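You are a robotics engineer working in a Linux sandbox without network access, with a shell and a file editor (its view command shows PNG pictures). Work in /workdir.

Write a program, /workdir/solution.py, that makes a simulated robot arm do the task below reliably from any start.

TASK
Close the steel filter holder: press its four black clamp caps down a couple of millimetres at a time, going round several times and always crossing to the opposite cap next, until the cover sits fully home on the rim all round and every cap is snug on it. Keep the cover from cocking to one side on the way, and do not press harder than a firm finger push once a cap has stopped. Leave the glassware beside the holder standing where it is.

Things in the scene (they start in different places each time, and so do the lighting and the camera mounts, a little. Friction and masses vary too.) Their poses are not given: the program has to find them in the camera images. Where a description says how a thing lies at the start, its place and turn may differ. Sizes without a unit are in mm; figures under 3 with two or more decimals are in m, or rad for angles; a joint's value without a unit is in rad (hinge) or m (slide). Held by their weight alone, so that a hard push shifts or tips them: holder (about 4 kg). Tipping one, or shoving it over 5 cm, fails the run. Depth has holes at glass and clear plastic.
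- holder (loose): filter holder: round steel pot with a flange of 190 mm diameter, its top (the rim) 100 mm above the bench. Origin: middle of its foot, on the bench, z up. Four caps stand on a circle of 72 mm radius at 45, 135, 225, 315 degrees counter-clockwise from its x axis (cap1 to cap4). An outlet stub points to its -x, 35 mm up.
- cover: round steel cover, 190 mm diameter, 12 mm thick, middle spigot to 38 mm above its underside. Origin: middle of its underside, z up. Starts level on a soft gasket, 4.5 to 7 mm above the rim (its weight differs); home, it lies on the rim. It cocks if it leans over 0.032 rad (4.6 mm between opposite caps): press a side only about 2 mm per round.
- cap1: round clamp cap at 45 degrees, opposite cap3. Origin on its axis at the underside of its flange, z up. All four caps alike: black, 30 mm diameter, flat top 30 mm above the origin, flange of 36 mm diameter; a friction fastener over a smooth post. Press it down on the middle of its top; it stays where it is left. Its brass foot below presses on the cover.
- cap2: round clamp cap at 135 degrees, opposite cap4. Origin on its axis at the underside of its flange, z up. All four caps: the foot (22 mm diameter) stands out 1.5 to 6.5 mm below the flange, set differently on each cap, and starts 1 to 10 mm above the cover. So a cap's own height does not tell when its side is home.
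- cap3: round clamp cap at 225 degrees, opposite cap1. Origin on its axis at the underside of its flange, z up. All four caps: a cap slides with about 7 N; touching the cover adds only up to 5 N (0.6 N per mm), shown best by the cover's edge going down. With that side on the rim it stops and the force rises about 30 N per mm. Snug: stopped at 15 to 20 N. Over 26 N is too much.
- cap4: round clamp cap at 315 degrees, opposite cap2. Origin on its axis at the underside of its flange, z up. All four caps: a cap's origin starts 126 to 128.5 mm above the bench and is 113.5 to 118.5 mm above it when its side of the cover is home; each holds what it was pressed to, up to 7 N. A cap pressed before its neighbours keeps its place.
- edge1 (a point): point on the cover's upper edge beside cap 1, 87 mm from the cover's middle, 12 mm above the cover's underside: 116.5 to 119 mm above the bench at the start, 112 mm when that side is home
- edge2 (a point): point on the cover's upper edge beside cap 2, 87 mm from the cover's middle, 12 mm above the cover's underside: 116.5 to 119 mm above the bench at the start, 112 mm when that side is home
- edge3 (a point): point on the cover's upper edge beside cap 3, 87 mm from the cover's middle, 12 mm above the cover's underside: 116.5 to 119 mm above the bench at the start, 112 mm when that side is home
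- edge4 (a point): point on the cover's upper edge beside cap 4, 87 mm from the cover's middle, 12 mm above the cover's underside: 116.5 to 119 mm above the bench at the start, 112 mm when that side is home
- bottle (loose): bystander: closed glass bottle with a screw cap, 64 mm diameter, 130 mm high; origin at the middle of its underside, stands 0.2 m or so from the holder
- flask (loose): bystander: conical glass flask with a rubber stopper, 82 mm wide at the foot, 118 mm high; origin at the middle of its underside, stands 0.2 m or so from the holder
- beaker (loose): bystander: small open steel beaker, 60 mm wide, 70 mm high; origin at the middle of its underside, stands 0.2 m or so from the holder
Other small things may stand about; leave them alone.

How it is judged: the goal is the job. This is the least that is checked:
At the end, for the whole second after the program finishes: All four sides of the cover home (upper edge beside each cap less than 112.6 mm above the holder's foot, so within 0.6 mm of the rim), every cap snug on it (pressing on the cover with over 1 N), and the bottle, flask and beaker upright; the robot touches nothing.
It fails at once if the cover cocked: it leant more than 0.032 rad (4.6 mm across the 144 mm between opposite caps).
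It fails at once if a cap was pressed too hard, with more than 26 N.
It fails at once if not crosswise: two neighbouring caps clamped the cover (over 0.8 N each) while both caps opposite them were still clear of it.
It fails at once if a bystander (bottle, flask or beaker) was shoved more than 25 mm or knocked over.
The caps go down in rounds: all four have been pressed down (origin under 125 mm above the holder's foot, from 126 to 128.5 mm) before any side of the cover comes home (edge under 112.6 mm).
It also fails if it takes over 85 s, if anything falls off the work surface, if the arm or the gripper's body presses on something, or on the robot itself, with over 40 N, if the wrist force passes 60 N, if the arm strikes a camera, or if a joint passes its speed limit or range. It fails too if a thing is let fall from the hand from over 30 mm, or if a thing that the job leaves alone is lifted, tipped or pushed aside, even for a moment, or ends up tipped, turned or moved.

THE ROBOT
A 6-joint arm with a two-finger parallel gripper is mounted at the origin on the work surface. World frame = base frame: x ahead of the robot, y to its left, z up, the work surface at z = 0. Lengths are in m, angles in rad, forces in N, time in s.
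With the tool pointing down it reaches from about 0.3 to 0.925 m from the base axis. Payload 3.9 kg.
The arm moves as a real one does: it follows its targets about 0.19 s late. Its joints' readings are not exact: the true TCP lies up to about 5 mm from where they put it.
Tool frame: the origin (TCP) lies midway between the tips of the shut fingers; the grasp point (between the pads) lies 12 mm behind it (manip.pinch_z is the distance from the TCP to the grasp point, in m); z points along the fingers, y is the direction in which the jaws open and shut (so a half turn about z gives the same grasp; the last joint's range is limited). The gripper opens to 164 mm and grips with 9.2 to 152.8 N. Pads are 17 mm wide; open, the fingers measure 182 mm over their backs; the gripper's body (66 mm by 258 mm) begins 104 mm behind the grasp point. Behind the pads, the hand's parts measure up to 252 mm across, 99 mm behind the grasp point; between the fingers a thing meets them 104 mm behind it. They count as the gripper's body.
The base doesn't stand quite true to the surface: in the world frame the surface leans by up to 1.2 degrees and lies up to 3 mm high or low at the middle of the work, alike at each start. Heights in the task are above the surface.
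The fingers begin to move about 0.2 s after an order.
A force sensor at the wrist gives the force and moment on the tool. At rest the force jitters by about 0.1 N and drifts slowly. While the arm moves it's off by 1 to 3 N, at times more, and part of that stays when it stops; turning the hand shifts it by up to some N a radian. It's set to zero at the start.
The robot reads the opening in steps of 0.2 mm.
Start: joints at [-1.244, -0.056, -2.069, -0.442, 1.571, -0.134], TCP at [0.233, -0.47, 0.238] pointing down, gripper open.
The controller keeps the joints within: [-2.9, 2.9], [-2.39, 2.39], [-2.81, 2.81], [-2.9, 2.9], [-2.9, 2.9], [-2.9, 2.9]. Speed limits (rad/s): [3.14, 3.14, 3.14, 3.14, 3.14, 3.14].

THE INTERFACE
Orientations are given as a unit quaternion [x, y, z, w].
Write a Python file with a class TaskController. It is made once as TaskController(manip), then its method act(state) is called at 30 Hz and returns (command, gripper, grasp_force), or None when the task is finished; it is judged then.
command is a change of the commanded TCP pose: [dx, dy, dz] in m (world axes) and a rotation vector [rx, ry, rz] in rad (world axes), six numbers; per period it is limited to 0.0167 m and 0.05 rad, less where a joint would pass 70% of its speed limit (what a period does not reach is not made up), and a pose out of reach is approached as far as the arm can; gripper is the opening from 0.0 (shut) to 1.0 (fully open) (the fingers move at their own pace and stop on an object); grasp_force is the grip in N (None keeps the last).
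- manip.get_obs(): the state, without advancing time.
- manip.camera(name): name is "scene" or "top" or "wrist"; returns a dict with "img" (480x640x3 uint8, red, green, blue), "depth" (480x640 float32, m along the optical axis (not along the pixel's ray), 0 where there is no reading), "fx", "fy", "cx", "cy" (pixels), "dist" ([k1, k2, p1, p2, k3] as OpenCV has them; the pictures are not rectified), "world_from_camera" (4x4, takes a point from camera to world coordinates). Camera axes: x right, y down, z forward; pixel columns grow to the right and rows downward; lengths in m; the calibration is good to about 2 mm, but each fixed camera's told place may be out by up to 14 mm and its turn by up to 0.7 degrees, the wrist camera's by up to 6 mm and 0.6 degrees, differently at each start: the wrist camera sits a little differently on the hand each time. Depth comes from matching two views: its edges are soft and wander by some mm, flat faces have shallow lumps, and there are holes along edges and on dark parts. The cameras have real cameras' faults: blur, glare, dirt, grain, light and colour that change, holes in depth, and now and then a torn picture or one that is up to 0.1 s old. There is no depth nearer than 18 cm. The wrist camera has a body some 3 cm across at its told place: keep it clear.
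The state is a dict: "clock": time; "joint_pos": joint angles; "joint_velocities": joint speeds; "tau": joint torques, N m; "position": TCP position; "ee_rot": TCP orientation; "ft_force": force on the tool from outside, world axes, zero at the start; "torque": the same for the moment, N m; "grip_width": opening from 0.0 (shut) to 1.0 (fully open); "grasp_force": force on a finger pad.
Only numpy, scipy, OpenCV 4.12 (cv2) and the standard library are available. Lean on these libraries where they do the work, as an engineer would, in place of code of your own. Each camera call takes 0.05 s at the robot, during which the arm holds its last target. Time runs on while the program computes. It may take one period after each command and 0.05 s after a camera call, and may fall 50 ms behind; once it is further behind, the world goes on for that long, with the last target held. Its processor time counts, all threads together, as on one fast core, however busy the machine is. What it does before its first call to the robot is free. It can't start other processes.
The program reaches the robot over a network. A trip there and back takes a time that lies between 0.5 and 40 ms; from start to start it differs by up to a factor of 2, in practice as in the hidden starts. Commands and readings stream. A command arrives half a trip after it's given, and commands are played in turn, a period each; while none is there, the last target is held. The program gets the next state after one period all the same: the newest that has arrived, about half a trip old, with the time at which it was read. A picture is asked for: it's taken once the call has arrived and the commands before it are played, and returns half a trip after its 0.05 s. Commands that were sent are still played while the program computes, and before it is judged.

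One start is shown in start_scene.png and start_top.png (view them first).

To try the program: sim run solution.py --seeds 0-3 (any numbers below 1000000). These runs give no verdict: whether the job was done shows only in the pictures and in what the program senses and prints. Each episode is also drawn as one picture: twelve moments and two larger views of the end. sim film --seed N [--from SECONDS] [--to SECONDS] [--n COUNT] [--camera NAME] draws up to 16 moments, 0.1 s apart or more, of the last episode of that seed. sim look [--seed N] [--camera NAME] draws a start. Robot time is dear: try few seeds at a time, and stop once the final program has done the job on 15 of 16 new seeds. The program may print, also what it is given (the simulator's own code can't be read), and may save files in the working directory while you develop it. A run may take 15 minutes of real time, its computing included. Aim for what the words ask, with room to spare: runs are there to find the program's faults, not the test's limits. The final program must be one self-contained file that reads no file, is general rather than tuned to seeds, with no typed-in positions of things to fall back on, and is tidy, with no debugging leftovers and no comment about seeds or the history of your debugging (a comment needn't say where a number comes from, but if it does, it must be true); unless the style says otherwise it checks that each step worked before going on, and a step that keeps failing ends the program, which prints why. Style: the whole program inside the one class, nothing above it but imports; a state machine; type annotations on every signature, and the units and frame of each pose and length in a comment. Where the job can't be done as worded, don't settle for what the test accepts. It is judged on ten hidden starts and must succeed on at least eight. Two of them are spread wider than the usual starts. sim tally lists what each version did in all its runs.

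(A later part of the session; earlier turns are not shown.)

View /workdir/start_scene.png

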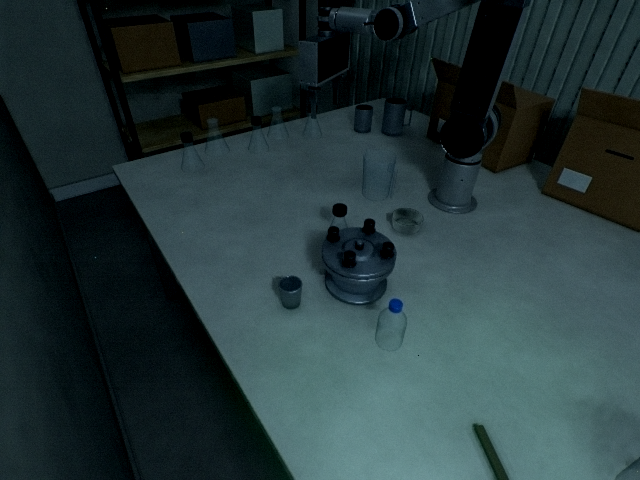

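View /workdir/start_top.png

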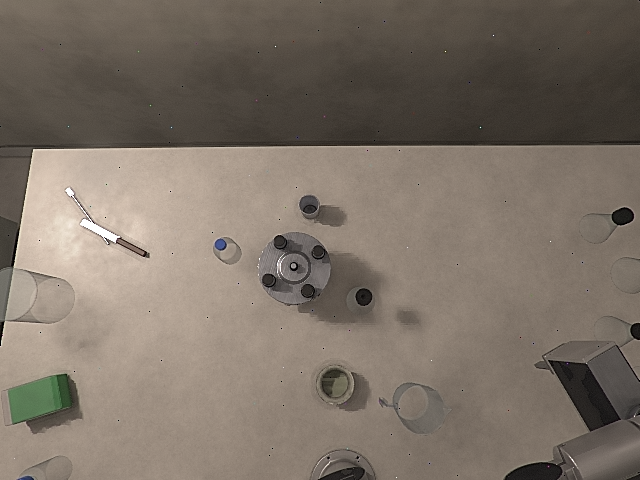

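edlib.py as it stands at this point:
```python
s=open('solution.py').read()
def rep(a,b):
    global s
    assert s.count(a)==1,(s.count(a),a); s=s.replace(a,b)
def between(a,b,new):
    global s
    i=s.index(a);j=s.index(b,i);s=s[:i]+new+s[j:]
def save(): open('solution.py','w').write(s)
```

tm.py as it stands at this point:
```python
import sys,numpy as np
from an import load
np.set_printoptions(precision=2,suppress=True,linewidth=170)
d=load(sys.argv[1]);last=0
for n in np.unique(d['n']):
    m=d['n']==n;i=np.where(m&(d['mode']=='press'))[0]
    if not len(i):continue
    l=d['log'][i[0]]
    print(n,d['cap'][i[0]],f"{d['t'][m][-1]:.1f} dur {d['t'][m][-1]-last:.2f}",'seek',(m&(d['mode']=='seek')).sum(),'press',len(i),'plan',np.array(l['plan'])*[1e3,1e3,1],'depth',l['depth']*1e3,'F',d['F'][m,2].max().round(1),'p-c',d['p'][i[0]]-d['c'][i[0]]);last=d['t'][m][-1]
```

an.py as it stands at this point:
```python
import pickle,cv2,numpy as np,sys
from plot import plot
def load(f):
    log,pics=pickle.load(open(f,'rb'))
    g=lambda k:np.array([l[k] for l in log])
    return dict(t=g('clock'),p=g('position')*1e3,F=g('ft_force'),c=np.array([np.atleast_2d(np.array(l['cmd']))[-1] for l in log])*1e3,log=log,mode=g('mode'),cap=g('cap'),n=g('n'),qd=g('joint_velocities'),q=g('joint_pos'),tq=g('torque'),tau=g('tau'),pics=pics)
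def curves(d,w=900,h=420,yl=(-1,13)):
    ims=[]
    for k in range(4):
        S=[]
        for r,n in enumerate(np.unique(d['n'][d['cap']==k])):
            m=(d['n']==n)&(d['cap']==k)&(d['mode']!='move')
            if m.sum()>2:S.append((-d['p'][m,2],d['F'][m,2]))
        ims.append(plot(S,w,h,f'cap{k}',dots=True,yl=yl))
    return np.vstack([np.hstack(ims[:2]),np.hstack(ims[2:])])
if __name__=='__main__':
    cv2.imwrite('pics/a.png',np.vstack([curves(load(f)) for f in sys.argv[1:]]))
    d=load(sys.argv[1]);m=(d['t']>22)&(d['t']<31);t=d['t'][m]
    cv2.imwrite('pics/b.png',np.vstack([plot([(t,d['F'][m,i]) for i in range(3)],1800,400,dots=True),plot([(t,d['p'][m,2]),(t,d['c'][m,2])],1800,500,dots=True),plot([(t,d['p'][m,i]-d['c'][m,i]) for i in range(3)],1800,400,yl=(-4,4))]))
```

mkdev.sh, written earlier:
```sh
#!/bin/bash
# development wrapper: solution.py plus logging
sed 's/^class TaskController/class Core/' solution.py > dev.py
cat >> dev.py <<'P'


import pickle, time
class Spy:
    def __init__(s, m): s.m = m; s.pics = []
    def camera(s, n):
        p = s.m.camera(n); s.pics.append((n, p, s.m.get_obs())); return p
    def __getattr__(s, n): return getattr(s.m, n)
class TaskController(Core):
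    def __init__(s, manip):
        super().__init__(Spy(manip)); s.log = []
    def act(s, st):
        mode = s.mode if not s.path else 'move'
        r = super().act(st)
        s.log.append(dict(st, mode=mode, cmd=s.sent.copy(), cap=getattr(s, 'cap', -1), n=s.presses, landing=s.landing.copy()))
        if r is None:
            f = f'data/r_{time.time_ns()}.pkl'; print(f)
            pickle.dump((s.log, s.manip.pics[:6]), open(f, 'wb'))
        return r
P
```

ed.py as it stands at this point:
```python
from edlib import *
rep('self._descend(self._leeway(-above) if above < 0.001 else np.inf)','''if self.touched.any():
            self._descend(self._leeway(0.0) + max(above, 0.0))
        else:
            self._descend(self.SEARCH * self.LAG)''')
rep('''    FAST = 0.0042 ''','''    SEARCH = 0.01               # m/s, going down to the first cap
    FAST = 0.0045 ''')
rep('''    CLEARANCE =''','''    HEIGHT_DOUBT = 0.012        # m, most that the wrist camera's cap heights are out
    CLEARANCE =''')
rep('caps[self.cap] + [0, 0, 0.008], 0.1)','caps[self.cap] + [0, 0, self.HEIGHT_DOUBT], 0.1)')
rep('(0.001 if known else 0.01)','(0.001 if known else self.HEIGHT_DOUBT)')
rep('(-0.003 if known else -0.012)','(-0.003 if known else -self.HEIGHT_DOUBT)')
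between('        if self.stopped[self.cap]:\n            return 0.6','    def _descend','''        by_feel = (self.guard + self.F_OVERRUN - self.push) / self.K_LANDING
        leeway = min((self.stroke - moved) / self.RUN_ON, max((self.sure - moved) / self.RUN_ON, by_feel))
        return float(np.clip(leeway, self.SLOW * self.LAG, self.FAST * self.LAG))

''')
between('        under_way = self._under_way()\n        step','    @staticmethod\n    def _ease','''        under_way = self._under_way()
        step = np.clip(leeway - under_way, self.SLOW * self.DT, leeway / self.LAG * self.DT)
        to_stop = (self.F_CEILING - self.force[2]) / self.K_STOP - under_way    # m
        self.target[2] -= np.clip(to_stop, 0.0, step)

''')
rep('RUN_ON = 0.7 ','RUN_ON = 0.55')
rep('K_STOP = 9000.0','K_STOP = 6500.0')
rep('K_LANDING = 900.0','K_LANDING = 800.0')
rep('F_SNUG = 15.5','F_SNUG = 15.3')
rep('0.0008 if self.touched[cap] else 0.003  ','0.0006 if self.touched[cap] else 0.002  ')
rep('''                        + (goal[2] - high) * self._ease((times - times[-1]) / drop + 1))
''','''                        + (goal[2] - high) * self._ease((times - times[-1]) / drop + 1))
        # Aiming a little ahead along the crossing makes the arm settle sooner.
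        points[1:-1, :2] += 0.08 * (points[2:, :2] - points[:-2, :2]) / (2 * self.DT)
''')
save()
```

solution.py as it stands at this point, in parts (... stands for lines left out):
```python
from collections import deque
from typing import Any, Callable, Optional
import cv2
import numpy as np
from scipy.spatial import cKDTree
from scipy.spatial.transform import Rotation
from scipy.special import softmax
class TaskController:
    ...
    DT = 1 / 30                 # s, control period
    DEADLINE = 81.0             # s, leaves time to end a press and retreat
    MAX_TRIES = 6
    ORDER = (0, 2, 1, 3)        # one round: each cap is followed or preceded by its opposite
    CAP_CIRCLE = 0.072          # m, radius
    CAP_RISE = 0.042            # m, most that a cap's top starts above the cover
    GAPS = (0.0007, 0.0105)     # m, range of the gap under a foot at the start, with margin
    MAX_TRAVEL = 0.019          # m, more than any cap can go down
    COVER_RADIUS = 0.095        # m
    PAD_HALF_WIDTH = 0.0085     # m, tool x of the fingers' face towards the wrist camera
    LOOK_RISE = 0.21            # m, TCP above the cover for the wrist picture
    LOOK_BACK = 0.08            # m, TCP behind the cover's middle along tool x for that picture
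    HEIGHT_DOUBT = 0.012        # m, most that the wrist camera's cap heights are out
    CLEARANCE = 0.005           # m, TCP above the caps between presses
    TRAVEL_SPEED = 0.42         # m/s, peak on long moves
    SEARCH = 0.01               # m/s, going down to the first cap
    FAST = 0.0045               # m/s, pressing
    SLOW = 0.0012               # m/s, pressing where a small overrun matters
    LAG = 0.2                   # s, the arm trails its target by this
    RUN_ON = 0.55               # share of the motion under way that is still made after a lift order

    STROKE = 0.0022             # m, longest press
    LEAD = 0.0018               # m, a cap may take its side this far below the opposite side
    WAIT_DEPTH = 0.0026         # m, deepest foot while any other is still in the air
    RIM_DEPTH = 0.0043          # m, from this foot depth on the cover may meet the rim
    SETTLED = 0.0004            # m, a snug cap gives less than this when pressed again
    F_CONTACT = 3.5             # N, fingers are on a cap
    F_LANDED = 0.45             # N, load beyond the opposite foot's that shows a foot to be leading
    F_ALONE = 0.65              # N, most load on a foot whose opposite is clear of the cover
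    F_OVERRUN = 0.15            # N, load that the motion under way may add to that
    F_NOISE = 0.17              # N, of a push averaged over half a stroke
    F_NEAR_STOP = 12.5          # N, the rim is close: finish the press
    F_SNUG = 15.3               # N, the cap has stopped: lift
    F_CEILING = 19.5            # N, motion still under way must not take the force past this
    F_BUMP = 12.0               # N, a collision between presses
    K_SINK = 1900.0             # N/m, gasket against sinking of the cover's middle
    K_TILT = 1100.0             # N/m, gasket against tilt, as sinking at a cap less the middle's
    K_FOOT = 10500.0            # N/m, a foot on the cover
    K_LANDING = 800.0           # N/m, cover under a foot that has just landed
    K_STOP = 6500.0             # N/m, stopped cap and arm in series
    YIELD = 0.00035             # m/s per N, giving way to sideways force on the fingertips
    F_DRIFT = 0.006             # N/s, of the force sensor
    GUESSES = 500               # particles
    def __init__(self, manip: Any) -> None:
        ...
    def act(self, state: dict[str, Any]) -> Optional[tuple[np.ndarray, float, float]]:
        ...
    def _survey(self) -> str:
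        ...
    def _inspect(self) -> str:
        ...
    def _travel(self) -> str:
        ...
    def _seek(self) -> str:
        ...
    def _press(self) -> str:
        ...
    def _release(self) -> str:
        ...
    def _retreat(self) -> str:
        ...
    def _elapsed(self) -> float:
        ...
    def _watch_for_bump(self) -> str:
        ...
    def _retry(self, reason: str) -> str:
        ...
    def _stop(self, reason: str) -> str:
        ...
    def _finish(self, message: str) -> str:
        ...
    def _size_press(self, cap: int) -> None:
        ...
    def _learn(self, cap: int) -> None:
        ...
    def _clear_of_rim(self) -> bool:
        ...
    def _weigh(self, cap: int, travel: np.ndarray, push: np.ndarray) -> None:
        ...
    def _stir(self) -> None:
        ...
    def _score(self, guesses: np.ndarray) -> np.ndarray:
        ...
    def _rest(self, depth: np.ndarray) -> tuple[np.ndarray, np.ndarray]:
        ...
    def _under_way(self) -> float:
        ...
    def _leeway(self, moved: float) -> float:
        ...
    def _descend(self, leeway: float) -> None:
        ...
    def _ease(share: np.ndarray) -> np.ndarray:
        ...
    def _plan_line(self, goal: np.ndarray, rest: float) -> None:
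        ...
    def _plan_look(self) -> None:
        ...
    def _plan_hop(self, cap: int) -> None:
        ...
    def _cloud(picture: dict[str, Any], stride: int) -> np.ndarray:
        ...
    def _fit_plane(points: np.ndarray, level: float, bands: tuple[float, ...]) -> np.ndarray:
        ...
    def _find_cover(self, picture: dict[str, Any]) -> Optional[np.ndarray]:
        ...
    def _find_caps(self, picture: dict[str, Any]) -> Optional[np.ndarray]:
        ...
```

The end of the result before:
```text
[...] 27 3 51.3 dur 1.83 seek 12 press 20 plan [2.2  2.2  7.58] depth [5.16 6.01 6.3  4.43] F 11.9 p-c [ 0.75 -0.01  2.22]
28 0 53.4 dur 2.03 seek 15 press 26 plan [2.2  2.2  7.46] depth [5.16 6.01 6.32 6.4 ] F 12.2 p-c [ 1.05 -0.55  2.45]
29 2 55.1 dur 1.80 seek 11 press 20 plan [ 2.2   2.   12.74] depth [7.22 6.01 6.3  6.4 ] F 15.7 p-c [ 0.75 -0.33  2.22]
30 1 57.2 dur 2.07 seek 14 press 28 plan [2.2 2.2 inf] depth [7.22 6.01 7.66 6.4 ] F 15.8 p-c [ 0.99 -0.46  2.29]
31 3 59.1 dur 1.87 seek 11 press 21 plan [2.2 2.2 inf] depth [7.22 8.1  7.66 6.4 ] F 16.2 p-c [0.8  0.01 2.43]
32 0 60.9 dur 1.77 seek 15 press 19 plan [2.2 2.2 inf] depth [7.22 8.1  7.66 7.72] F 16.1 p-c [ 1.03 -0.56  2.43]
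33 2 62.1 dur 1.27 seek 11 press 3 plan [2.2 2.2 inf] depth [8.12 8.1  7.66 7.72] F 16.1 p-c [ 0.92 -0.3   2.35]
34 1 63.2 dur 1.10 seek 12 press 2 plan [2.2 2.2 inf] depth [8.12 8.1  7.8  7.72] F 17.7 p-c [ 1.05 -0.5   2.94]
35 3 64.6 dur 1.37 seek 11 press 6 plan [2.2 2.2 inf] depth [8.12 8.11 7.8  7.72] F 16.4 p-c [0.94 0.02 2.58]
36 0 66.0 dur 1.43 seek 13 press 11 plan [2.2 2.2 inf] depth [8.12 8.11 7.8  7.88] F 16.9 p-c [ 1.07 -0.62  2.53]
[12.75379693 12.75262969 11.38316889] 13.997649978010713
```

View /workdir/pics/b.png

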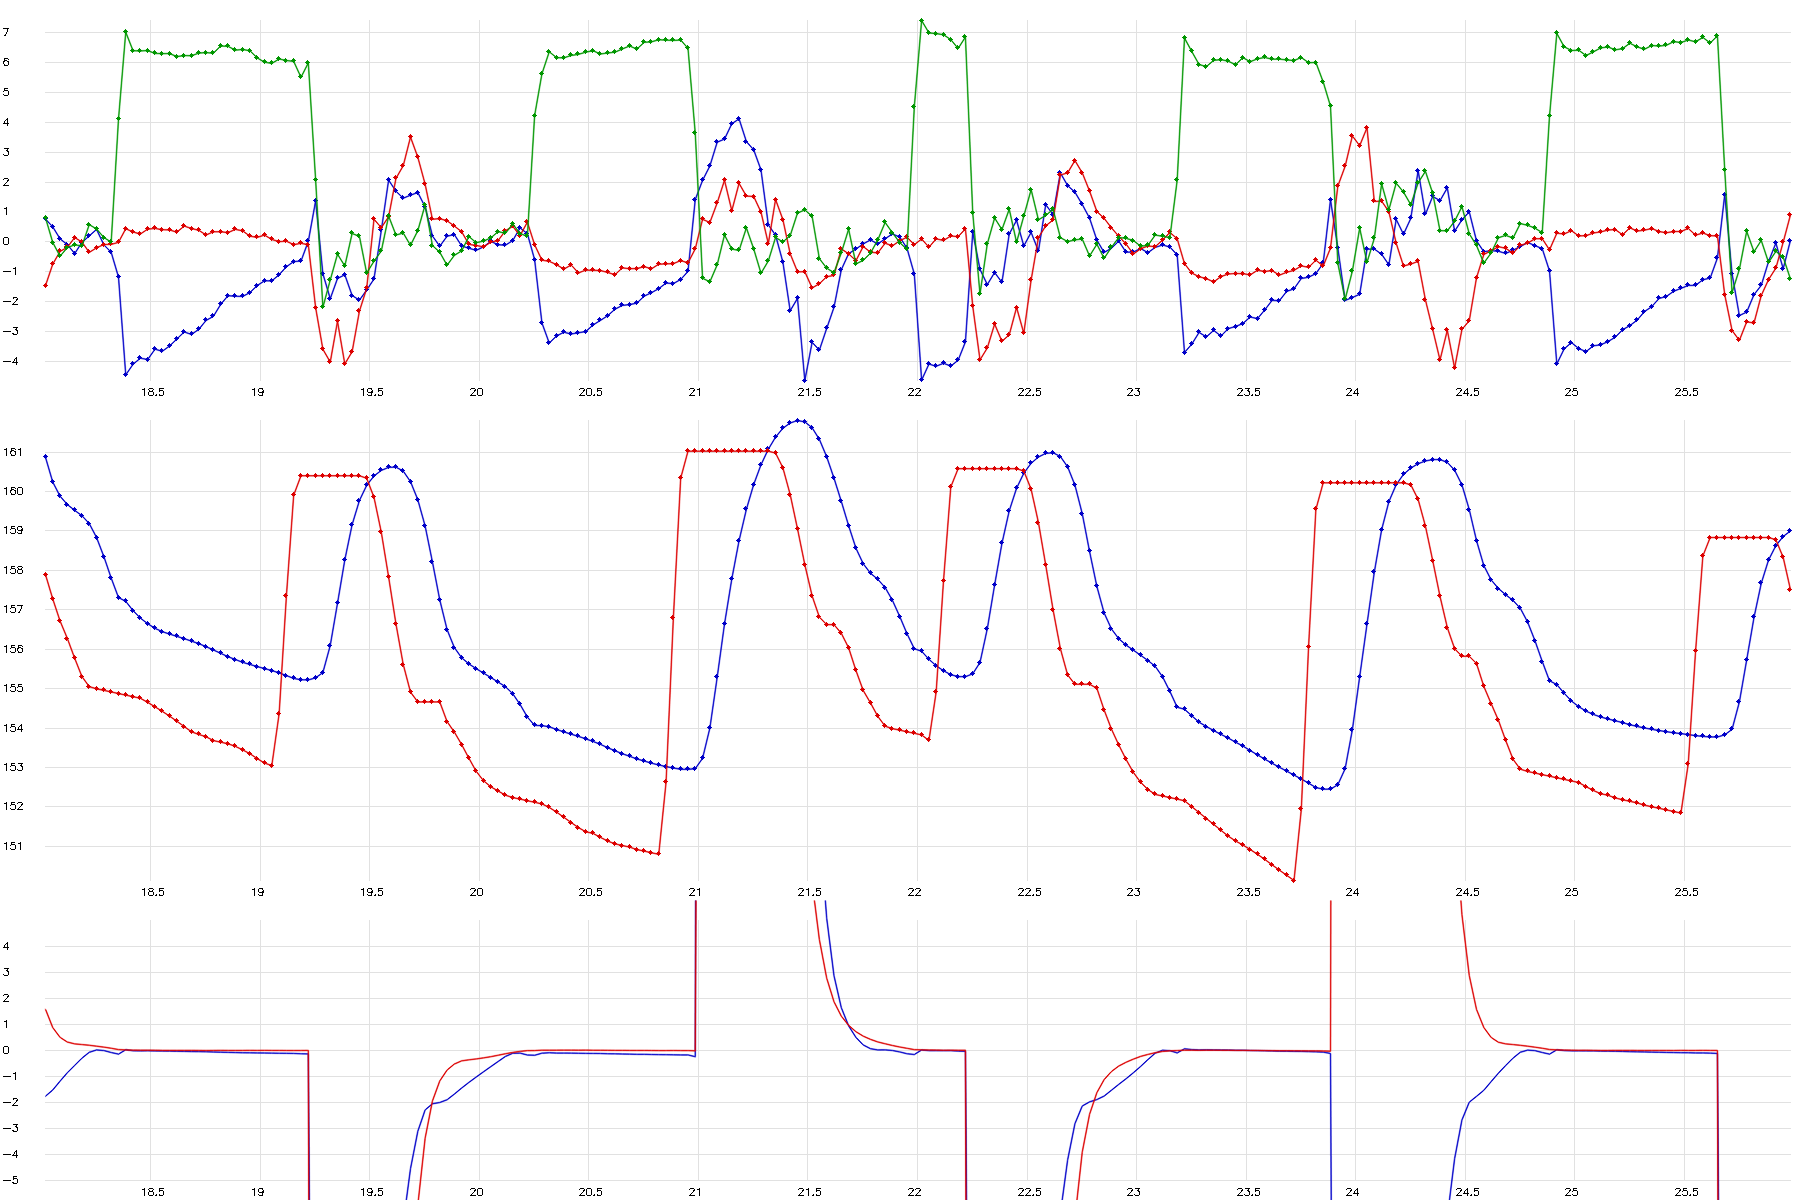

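```bash
cd /workdir; cat > ed.py <<'E'
from edlib import *
rep('self._leeway(0.0) + max(above, 0.0))','self._leeway(0.0) + 0.6 * max(above - 0.0006, 0.0))')
rep('''        return float(np.clip(leeway, self.SLOW * self.LAG, self.FAST * self.LAG))
''','''        speed = self.GENTLE if self.stopped[self.cap] else self.FAST
        return float(np.clip(leeway, self.SLOW * self.LAG, speed * self.LAG))
''')
rep('''    SLOW = 0.0012 ''','''    GENTLE = 0.0025             # m/s, pressing a cap that is already on its stop
    SLOW = 0.0012 ''')
save()
E
python3 ed.py; ./mkdev.sh; mv data/r_* old/; sim run dev.py --seeds 6,8,9,10; python3 audit.py data/r_*; python3 tm.py $(ls data/r_* | head -1)
```

```text
seed 6: ran (75.65 s)
  peaks (forces smoothed over 0.04 s; joint_speed as a share of its limit): {'wrist_N': 17.81, 'joint_speed': 0.34}
  printed:
    Closed after 36 presses: all four caps are on their stops and last gave at most 0.21 mm.
    data/r_1799224795683127782.pkl
seed 8: ran (83.85 s)
  peaks (forces smoothed over 0.04 s; joint_speed as a share of its limit): {'wrist_N': 18.2, 'joint_speed': 0.32}
  printed:
    Closed after 38 presses: all four caps are on their stops and last gave at most 1.30 mm.
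    data/r_1799224827669315626.pkl
seed 9: ran (74.91 s)
  peaks (forces smoothed over 0.04 s; joint_speed as a share of its limit): {'wrist_N': 17.98, 'joint_speed': 0.32}
  printed:
    Closed after 33 presses: all four caps are on their stops and last gave at most 0.19 mm.
    data/r_1799224804444377704.pkl
seed 10: ran (69.21 s)
  peaks (forces smoothed over 0.04 s; joint_speed as a share of its limit): {'wrist_N': 17.55, 'joint_speed': 0.29}
  printed:
    Closed after 33 presses: all four caps are on their stops and last gave at most 0.13 mm.
    data/r_1799224790973252549.pkl
seed 6 drawn, picture: /workdir/pics/film_20_6.png
seed 8 drawn, picture: /workdir/pics/film_20_8.png
seed 9 drawn, picture: /workdir/pics/film_20_9.png
seed 10 drawn, picture: /workdir/pics/film_20_10.png
4 run
data/r_1799224790973252549.pkl T=67.9 n=33 tilt=1.38mm cross=0.00N rms=0.21 |F|max=17.6 last4 [15.89 15.96 15.83 16.1 ] gave [0.13 0.13 0.09 0.01] maxstroke 2.21
    fit fr,kz,kt,kc,kr,H,drift [ 6.4   1.8   1.09 10.07  4.59  5.81  0.53] depth@end [7.   7.1  7.08 7.  ] travel [14.95 10.53 14.48  9.66]
    strokes [2.1 2.2 2.1 2.1 2.2 2.2 1.9 1.3 2.2 2.2 0.1 1.1 2.1 2.2 1.7 0.8 1.9 1.7 1.  2.1 1.5 1.9 2.  2.2 2.1 2.2 1.5 0.  0.8 0.1 0.1 0.1 0. ]
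data/r_1799224795683127782.pkl T=74.3 n=36 tilt=1.46mm cross=0.26N rms=0.19 |F|max=17.9 last4 [15.87 15.99 15.93 16.08] gave [0.12 0.21 0.   0.05] maxstroke 2.20
    fit fr,kz,kt,kc,kr,H,drift [ 6.43  1.9   1.4  10.46  5.05  5.22 -0.23] depth@end [6.35 6.45 6.55 6.48] travel [13.12 15.4  13.65 12.99]
    strokes [2.1 2.  2.1 2.1 2.1 2.2 2.1 2.1 2.2 2.2 2.2 2.1 0.9 1.5 2.1 1.4 0.6 0.6 1.7 0.3 0.9 1.8 1.4 2.1 2.  2.  2.  2.1 2.2 1.1 1.7 0.6 0.1 0.2 0.  0.1]
data/r_1799224804444377704.pkl T=73.6 n=38 tilt=1.36mm cross=0.00N rms=0.17 |F|max=18.1 last4 [ 5.83 15.82 16.11 16.38] gave [0.   0.   0.13 0.01] maxstroke 2.29
    fit fr,kz,kt,kc,kr,H,drift [ 6.12  1.81  1.07 10.2   3.24  4.99  0.09] depth@end [6.35 6.36 6.33 6.43] travel [10.01 14.52 10.93 10.86]
    strokes [2.  1.9 0.1 2.  2.  0.1 2.1 2.1 0.  2.2 2.1 0.1 0.6 1.2 2.1 1.8 0.  0.3 2.1 0.1 0.9 1.4 2.2 0.7 1.6 2.1 1.7 2.1 2.  1.7 2.3 1.9 0.7 0.2 0.  0.  0.1 0. ]
data/r_1799224827669315626.pkl T=82.5 n=38 tilt=1.52mm cross=0.33N rms=0.21 |F|max=18.4 last4 [16.5  16.   16.89 15.75] gave [1.3  0.16 0.59 0.2 ] maxstroke 2.31
    fit fr,kz,kt,kc,kr,H,drift [ 6.34  1.81  1.2  11.11  3.65  7.1   0.09] depth@end [8.2  8.24 8.41 8.22] travel [13.67 11.17 14.33 13.18]
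    strokes [2.1 2.1 2.1 2.1 2.1 2.1 1.4 2.1 2.1 2.1 0.7 1.2 0.7 0.7 0.8 0.7 0.7 0.4 0.5 0.4 0.3 0.5 0.5 2.1 1.2 2.1 2.1 2.1 1.9 2.  1.8 2.3 2.  2.1 1.3 0.2 0.6 0.2]
0 0 5.8 dur 5.80 seek 46 press 13 plan [2.2 2.2 inf] depth [-6.17 -5.6  -5.56 -5.06] F 6.5 p-c [ 0.48 -0.45  2.56]
1 2 7.5 dur 1.70 seek 12 press 15 plan [2.2 2.2 inf] depth [-4.23 -5.58 -5.5  -5.23] F 6.9 p-c [ 0.64 -0.43  2.2 ]
2 1 9.2 dur 1.67 seek 14 press 17 plan [2.2 2.2 inf] depth [-4.13 -5.66 -3.64 -5.75] F 6.7 p-c [ 0.79 -0.67  2.2 ]
3 3 11.0 dur 1.83 seek 15 press 16 plan [2.2 2.2 inf] depth [-4.12 -3.63 -3.7  -5.63] F 6.7 p-c [ 0.88 -0.39  2.34]
4 0 13.2 dur 2.17 seek 18 press 28 plan [2.2  0.6  6.97] depth [-4.   -3.41 -3.7  -3.76] F 6.7 p-c [ 0.72 -0.67  2.16]
5 2 15.1 dur 1.90 seek 15 press 19 plan [2.2 0.6 7. ] depth [-2.42 -4.04 -3.55 -3.5 ] F 6.5 p-c [ 0.47 -0.52  1.85]
6 1 17.2 dur 2.17 seek 18 press 27 plan [2.2  0.4  6.95] depth [-2.64 -3.51 -2.67 -3.7 ] F 6.9 p-c [ 0.6  -0.57  1.76]
7 3 19.1 dur 1.87 seek 17 press 15 plan [2.2  1.   6.98] depth [-2.53 -1.55 -2.92 -4.04] F 6.9 p-c [ 0.71 -0.4   2.08]
8 0 21.2 dur 2.10 seek 18 press 26 plan [2.2  0.6  6.99] depth [-2.91 -1.51 -3.08  0.47] F 6.7 p-c [ 0.68 -0.67  2.17]
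9 2 23.2 dur 1.97 seek 15 press 20 plan [2.2  0.8  7.02] depth [-1.46 -1.6  -2.89  0.37] F 6.6 p-c [ 0.47 -0.5   1.85]
10 1 24.8 dur 1.60 seek 25 press 4 plan [2.2 0.2 7. ] depth [-1.46 -1.52 -1.57  0.47] F 7.1 p-c [ 0.49 -0.47  1.3 ]
11 3 26.5 dur 1.70 seek 17 press 10 plan [2.18 1.2  7.39] depth [-1.25  0.91 -1.6   0.42] F 7.7 p-c [ 0.7  -0.4   2.08]
12 0 28.5 dur 2.03 seek 16 press 26 plan [2.2  0.8  6.98] depth [-1.54  0.87 -1.59  1.73] F 6.7 p-c [ 0.54 -0.7   1.91]
13 2 30.5 dur 2.00 seek 15 press 22 plan [2.2 1.  7. ] depth [ 0.04  0.83 -1.34  1.72] F 6.7 p-c [ 0.47 -0.51  1.84]
14 1 32.3 dur 1.77 seek 18 press 15 plan [1.75 2.   8.  ] depth [-0.07  0.85  0.1   1.71] F 8.1 p-c [ 0.8  -0.6   2.18]
15 3 33.9 dur 1.60 seek 17 press 7 plan [0.89 2.   8.82] depth [-0.01  2.46  0.14  1.71] F 8.4 p-c [ 0.72 -0.4   2.1 ]
16 0 36.0 dur 2.13 seek 15 press 30 plan [2.2  1.   6.98] depth [ 0.03  2.45 -0.07  2.48] F 7.0 p-c [ 0.45 -0.69  1.79]
17 2 37.8 dur 1.77 seek 15 press 15 plan [2.2  1.8  7.04] depth [2.71 2.41 0.03 2.44] F 8.5 p-c [ 0.46 -0.5   1.84]
18 1 39.3 dur 1.57 seek 18 press 9 plan [2.2  1.2  7.05] depth [2.88 2.41 2.71 2.45] F 8.7 p-c [ 0.78 -0.59  2.16]
19 3 41.5 dur 2.13 seek 17 press 23 plan [2.2  2.2  9.51] depth [2.8  3.41 2.57 2.45] F 10.1 p-c [ 0.72 -0.4   2.11]
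20 0 43.2 dur 1.70 seek 16 press 16 plan [2.2  0.8  7.09] depth [2.77 3.39 2.57 4.53] F 7.1 p-c [ 0.51 -0.7   1.9 ]
21 2 45.0 dur 1.87 seek 15 press 18 plan [2.2  2.   7.21] depth [4.29 3.38 2.58 4.51] F 9.9 p-c [ 0.47 -0.5   1.85]
22 1 47.0 dur 1.97 seek 18 press 21 plan [2.2 2.2 7.4] depth [4.27 3.37 4.41 4.52] F 11.0 p-c [ 0.79 -0.58  2.17]
23 3 49.4 dur 2.43 seek 17 press 32 plan [ 2.2  2.2 11.4] depth [4.28 5.42 4.42 4.51] F 15.8 p-c [ 0.71 -0.41  2.11]
24 0 51.3 dur 1.87 seek 16 press 21 plan [2.2 2.2 inf] depth [4.28 5.42 4.42 6.71] F 8.3 p-c [ 0.51 -0.68  1.88]
25 2 53.5 dur 2.20 seek 15 press 28 plan [2.2 2.2 inf] depth [6.34 5.42 4.42 6.71] F 15.8 p-c [ 0.46 -0.5   1.85]
26 1 55.5 dur 2.00 seek 18 press 21 plan [2.2 2.2 inf] depth [6.34 5.42 6.58 6.71] F 16.2 p-c [ 0.79 -0.57  2.16]
27 3 57.5 dur 2.00 seek 20 press 17 plan [2.2 2.2 inf] depth [6.34 6.93 6.58 6.71] F 16.1 p-c [ 0.65 -0.45  1.65]
28 0 59.3 dur 1.77 seek 16 press 18 plan [2.2 2.2 inf] depth [6.34 6.93 6.58 6.73] F 16.3 p-c [ 0.49 -0.7   1.89]
29 2 61.2 dur 1.90 seek 17 press 17 plan [2.2 2.2 inf] depth [7.17 6.93 6.58 6.73] F 15.9 p-c [ 0.4  -0.47  1.35]
30 1 63.3 dur 2.17 seek 22 press 22 plan [2.2 2.2 inf] depth [7.17 6.93 6.7  6.73] F 16.0 p-c [ 0.77 -0.52  1.71]
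31 3 65.4 dur 2.03 seek 20 press 18 plan [2.2 2.2 inf] depth [7.17 7.06 6.7  6.73] F 15.8 p-c [ 0.61 -0.45  1.59]
32 0 67.1 dur 1.77 seek 16 press 18 plan [2.2 2.2 inf] depth [7.17 7.06 6.7  6.82] F 16.1 p-c [ 0.42 -0.68  1.47]
```

```bash
cd /workdir; python3 tm.py data/r_1799224827669315626.pkl; python3 - <<'E'
from an import *
d=load('data/r_1799224827669315626.pkl');t=d['t'];ims=[]
G=np.array([min(l['plan'][2],9) for l in d['log']])
for a,b in ((4,22),(22,40),(40,58)):
    m=(t>a)&(t<b);ims.append(plot([(t[m],d['F'][m,2]),(t[m],G[m])],1800,450,yl=(-1,9)))
cv2.imwrite('pics/b.png',np.vstack(ims))
i=np.where(d['mode']=='travel')[0][0];print(d['F'][i-5:i+1,2])
E
```

View /workdir/pics/b.png

View /workdir/pics/a.png

```text
0 0 7.2 dur 7.15 seek 65 press 16 plan [2.2 2.2 inf] depth [-6.17 -5.6  -5.56 -5.06] F 6.6 p-c [ 0.39 -0.38  2.37]
1 2 9.1 dur 1.97 seek 17 press 19 plan [2.2 2.2 inf] depth [-3.82 -5.5  -5.67 -5.44] F 6.7 p-c [ 0.45 -0.45  1.8 ]
2 1 11.1 dur 2.00 seek 22 press 18 plan [2.2 2.2 inf] depth [-3.72 -5.66 -3.35 -5.55] F 6.6 p-c [ 0.84 -0.27  2.26]
3 3 13.1 dur 1.97 seek 17 press 19 plan [2.2 2.2 inf] depth [-3.66 -3.85 -3.44 -5.77] F 6.7 p-c [ 0.41 -0.31  1.87]
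4 0 15.2 dur 2.07 seek 24 press 18 plan [2.2  1.   6.81] depth [-4.1  -4.03 -3.85 -4.1 ] F 6.5 p-c [ 0.99 -0.28  2.41]
5 2 17.7 dur 2.57 seek 20 press 34 plan [2.2  0.2  6.75] depth [-2.66 -3.31 -3.86 -3.63] F 6.5 p-c [ 0.43 -0.46  1.33]
6 1 19.9 dur 2.13 seek 23 press 21 plan [2.2  0.6  6.77] depth [-2.96 -3.66 -2.46 -4.1 ] F 6.8 p-c [ 0.97 -0.28  2.34]
7 3 21.8 dur 1.97 seek 14 press 22 plan [2.2  0.6  6.81] depth [-2.81 -2.38 -2.64 -4.21] F 6.7 p-c [ 0.39 -0.17  1.74]
8 0 24.2 dur 2.40 seek 23 press 29 plan [2.2  0.6  6.78] depth [-2.89 -2.25 -2.36 -2.83] F 6.9 p-c [ 0.96 -0.36  2.31]
9 2 26.3 dur 2.07 seek 15 press 24 plan [2.2  0.6  6.81] depth [-0.51 -2.61 -2.71 -2.93] F 6.7 p-c [ 0.52 -0.43  1.84]
10 1 28.8 dur 2.50 seek 37 press 18 plan [2.2  0.2  6.83] depth [-0.64 -2.53 -1.56 -2.63] F 7.0 p-c [ 0.75 -0.28  1.63]
11 3 30.6 dur 1.80 seek 15 press 16 plan [2.2  0.8  6.86] depth [-1.03  0.68 -1.73 -2.57] F 6.9 p-c [ 0.42 -0.22  1.81]
12 0 33.1 dur 2.57 seek 39 press 18 plan [2.2  0.   6.91] depth [-1.55  0.45 -1.86  0.09] F 7.0 p-c [ 0.65 -0.34  1.45]
13 2 34.6 dur 1.47 seek 15 press 6 plan [2.2  0.8  6.97] depth [ 0.16 -0.52 -1.93 -0.69] F 7.3 p-c [ 0.48 -0.6   1.73]
14 1 36.8 dur 2.13 seek 26 press 18 plan [2.2 0.4 7. ] depth [ 0.33 -1.27  0.93 -1.16] F 7.1 p-c [ 0.92 -0.25  2.14]
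15 3 38.2 dur 1.47 seek 15 press 5 plan [2.2  0.8  7.01] depth [ 0.58  1.27  0.96 -1.37] F 7.5 p-c [ 0.44 -0.17  1.83]
16 0 40.1 dur 1.90 seek 26 press 12 plan [2.2 0.4 7. ] depth [0.73 1.27 0.92 1.01] F 7.4 p-c [ 0.93 -0.34  2.15]
17 2 41.6 dur 1.47 seek 17 press 4 plan [2.2  0.4  6.96] depth [1.73 1.58 0.89 1.05] F 7.2 p-c [ 0.49 -0.43  1.65]
18 1 43.1 dur 1.57 seek 23 press 4 plan [2.2 0.6 7. ] depth [1.69 1.47 1.1  1.04] F 7.5 p-c [ 0.96 -0.24  2.37]
19 3 44.6 dur 1.50 seek 16 press 5 plan [2.2  0.4  7.17] depth [1.9  2.16 1.17 1.04] F 7.5 p-c [ 0.4  -0.24  1.61]
20 0 47.2 dur 2.60 seek 43 press 16 plan [2.2  0.   6.95] depth [1.93 2.2  1.15 1.42] F 7.3 p-c [ 0.61 -0.37  1.37]
21 2 48.7 dur 1.43 seek 15 press 5 plan [2.2  0.6  6.95] depth [2.27 2.22 1.15 1.4 ] F 7.5 p-c [ 0.48 -0.6   1.72]
22 1 50.2 dur 1.57 seek 23 press 4 plan [2.2  0.6  6.91] depth [2.35 2.29 1.71 1.42] F 7.8 p-c [ 0.97 -0.25  2.38]
23 3 52.3 dur 2.03 seek 14 press 23 plan [2.2  2.2  8.25] depth [2.31 2.77 1.69 1.39] F 9.4 p-c [ 0.38 -0.15  1.74]
24 0 54.1 dur 1.87 seek 23 press 14 plan [2.2  1.   6.91] depth [2.28 2.72 1.68 3.5 ] F 7.1 p-c [ 0.94 -0.35  2.31]
25 2 56.1 dur 1.97 seek 15 press 21 plan [2.2  2.2  7.36] depth [3.55 2.77 1.69 3.52] F 10.0 p-c [ 0.53 -0.45  1.85]
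26 1 58.3 dur 2.20 seek 23 press 23 plan [2.2  2.2  6.96] depth [3.38 2.7  3.77 3.41] F 10.2 p-c [ 0.96 -0.25  2.37]
27 3 60.4 dur 2.10 seek 14 press 25 plan [ 2.2   2.2  10.51] depth [3.42 4.78 3.8  3.41] F 11.1 p-c [ 0.38 -0.22  1.75]
28 0 62.5 dur 2.10 seek 24 press 20 plan [2.2  1.6  6.95] depth [3.43 4.82 3.82 5.48] F 7.2 p-c [ 1.   -0.27  2.42]
29 2 64.5 dur 1.97 seek 15 press 21 plan [2.2 2.2 7.4] depth [5.36 4.81 3.82 5.48] F 11.2 p-c [ 0.53 -0.48  1.85]
30 1 66.7 dur 2.20 seek 23 press 23 plan [2.2  2.   7.18] depth [5.36 4.83 5.82 5.48] F 12.0 p-c [ 0.98 -0.28  2.38]
31 3 69.2 dur 2.53 seek 14 press 38 plan [ 2.2   2.2  12.11] depth [5.36 6.64 5.82 5.48] F 15.5 p-c [ 0.39 -0.18  1.76]
32 0 71.3 dur 2.13 seek 24 press 21 plan [2.2 2.2 inf] depth [5.36 6.64 5.82 7.78] F 10.1 p-c [ 1.   -0.35  2.42]
33 2 73.6 dur 2.27 seek 15 press 30 plan [2.2 2.2 inf] depth [7.35 6.64 5.82 7.78] F 15.7 p-c [ 0.52 -0.38  1.86]
34 1 75.8 dur 2.20 seek 23 press 23 plan [2.2 2.2 inf] depth [7.35 6.64 7.95 7.78] F 16.5 p-c [ 0.96 -0.21  2.38]
35 3 77.8 dur 2.00 seek 16 press 20 plan [2.2 2.2 inf] depth [7.35 7.94 7.95 7.78] F 16.0 p-c [ 0.38 -0.23  1.35]
36 0 79.7 dur 1.90 seek 24 press 14 plan [2.2 2.2 inf] depth [7.35 7.94 7.95 7.95] F 16.9 p-c [ 1.   -0.27  2.43]
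37 2 81.8 dur 2.07 seek 17 press 22 plan [2.2 2.2 inf] depth [7.94 7.94 7.95 7.95] F 15.8 p-c [ 0.49 -0.47  1.39]
[ 0.04289007 -0.00864296 -0.00161891 -0.01543745 -0.03199439  0.03612019]
```

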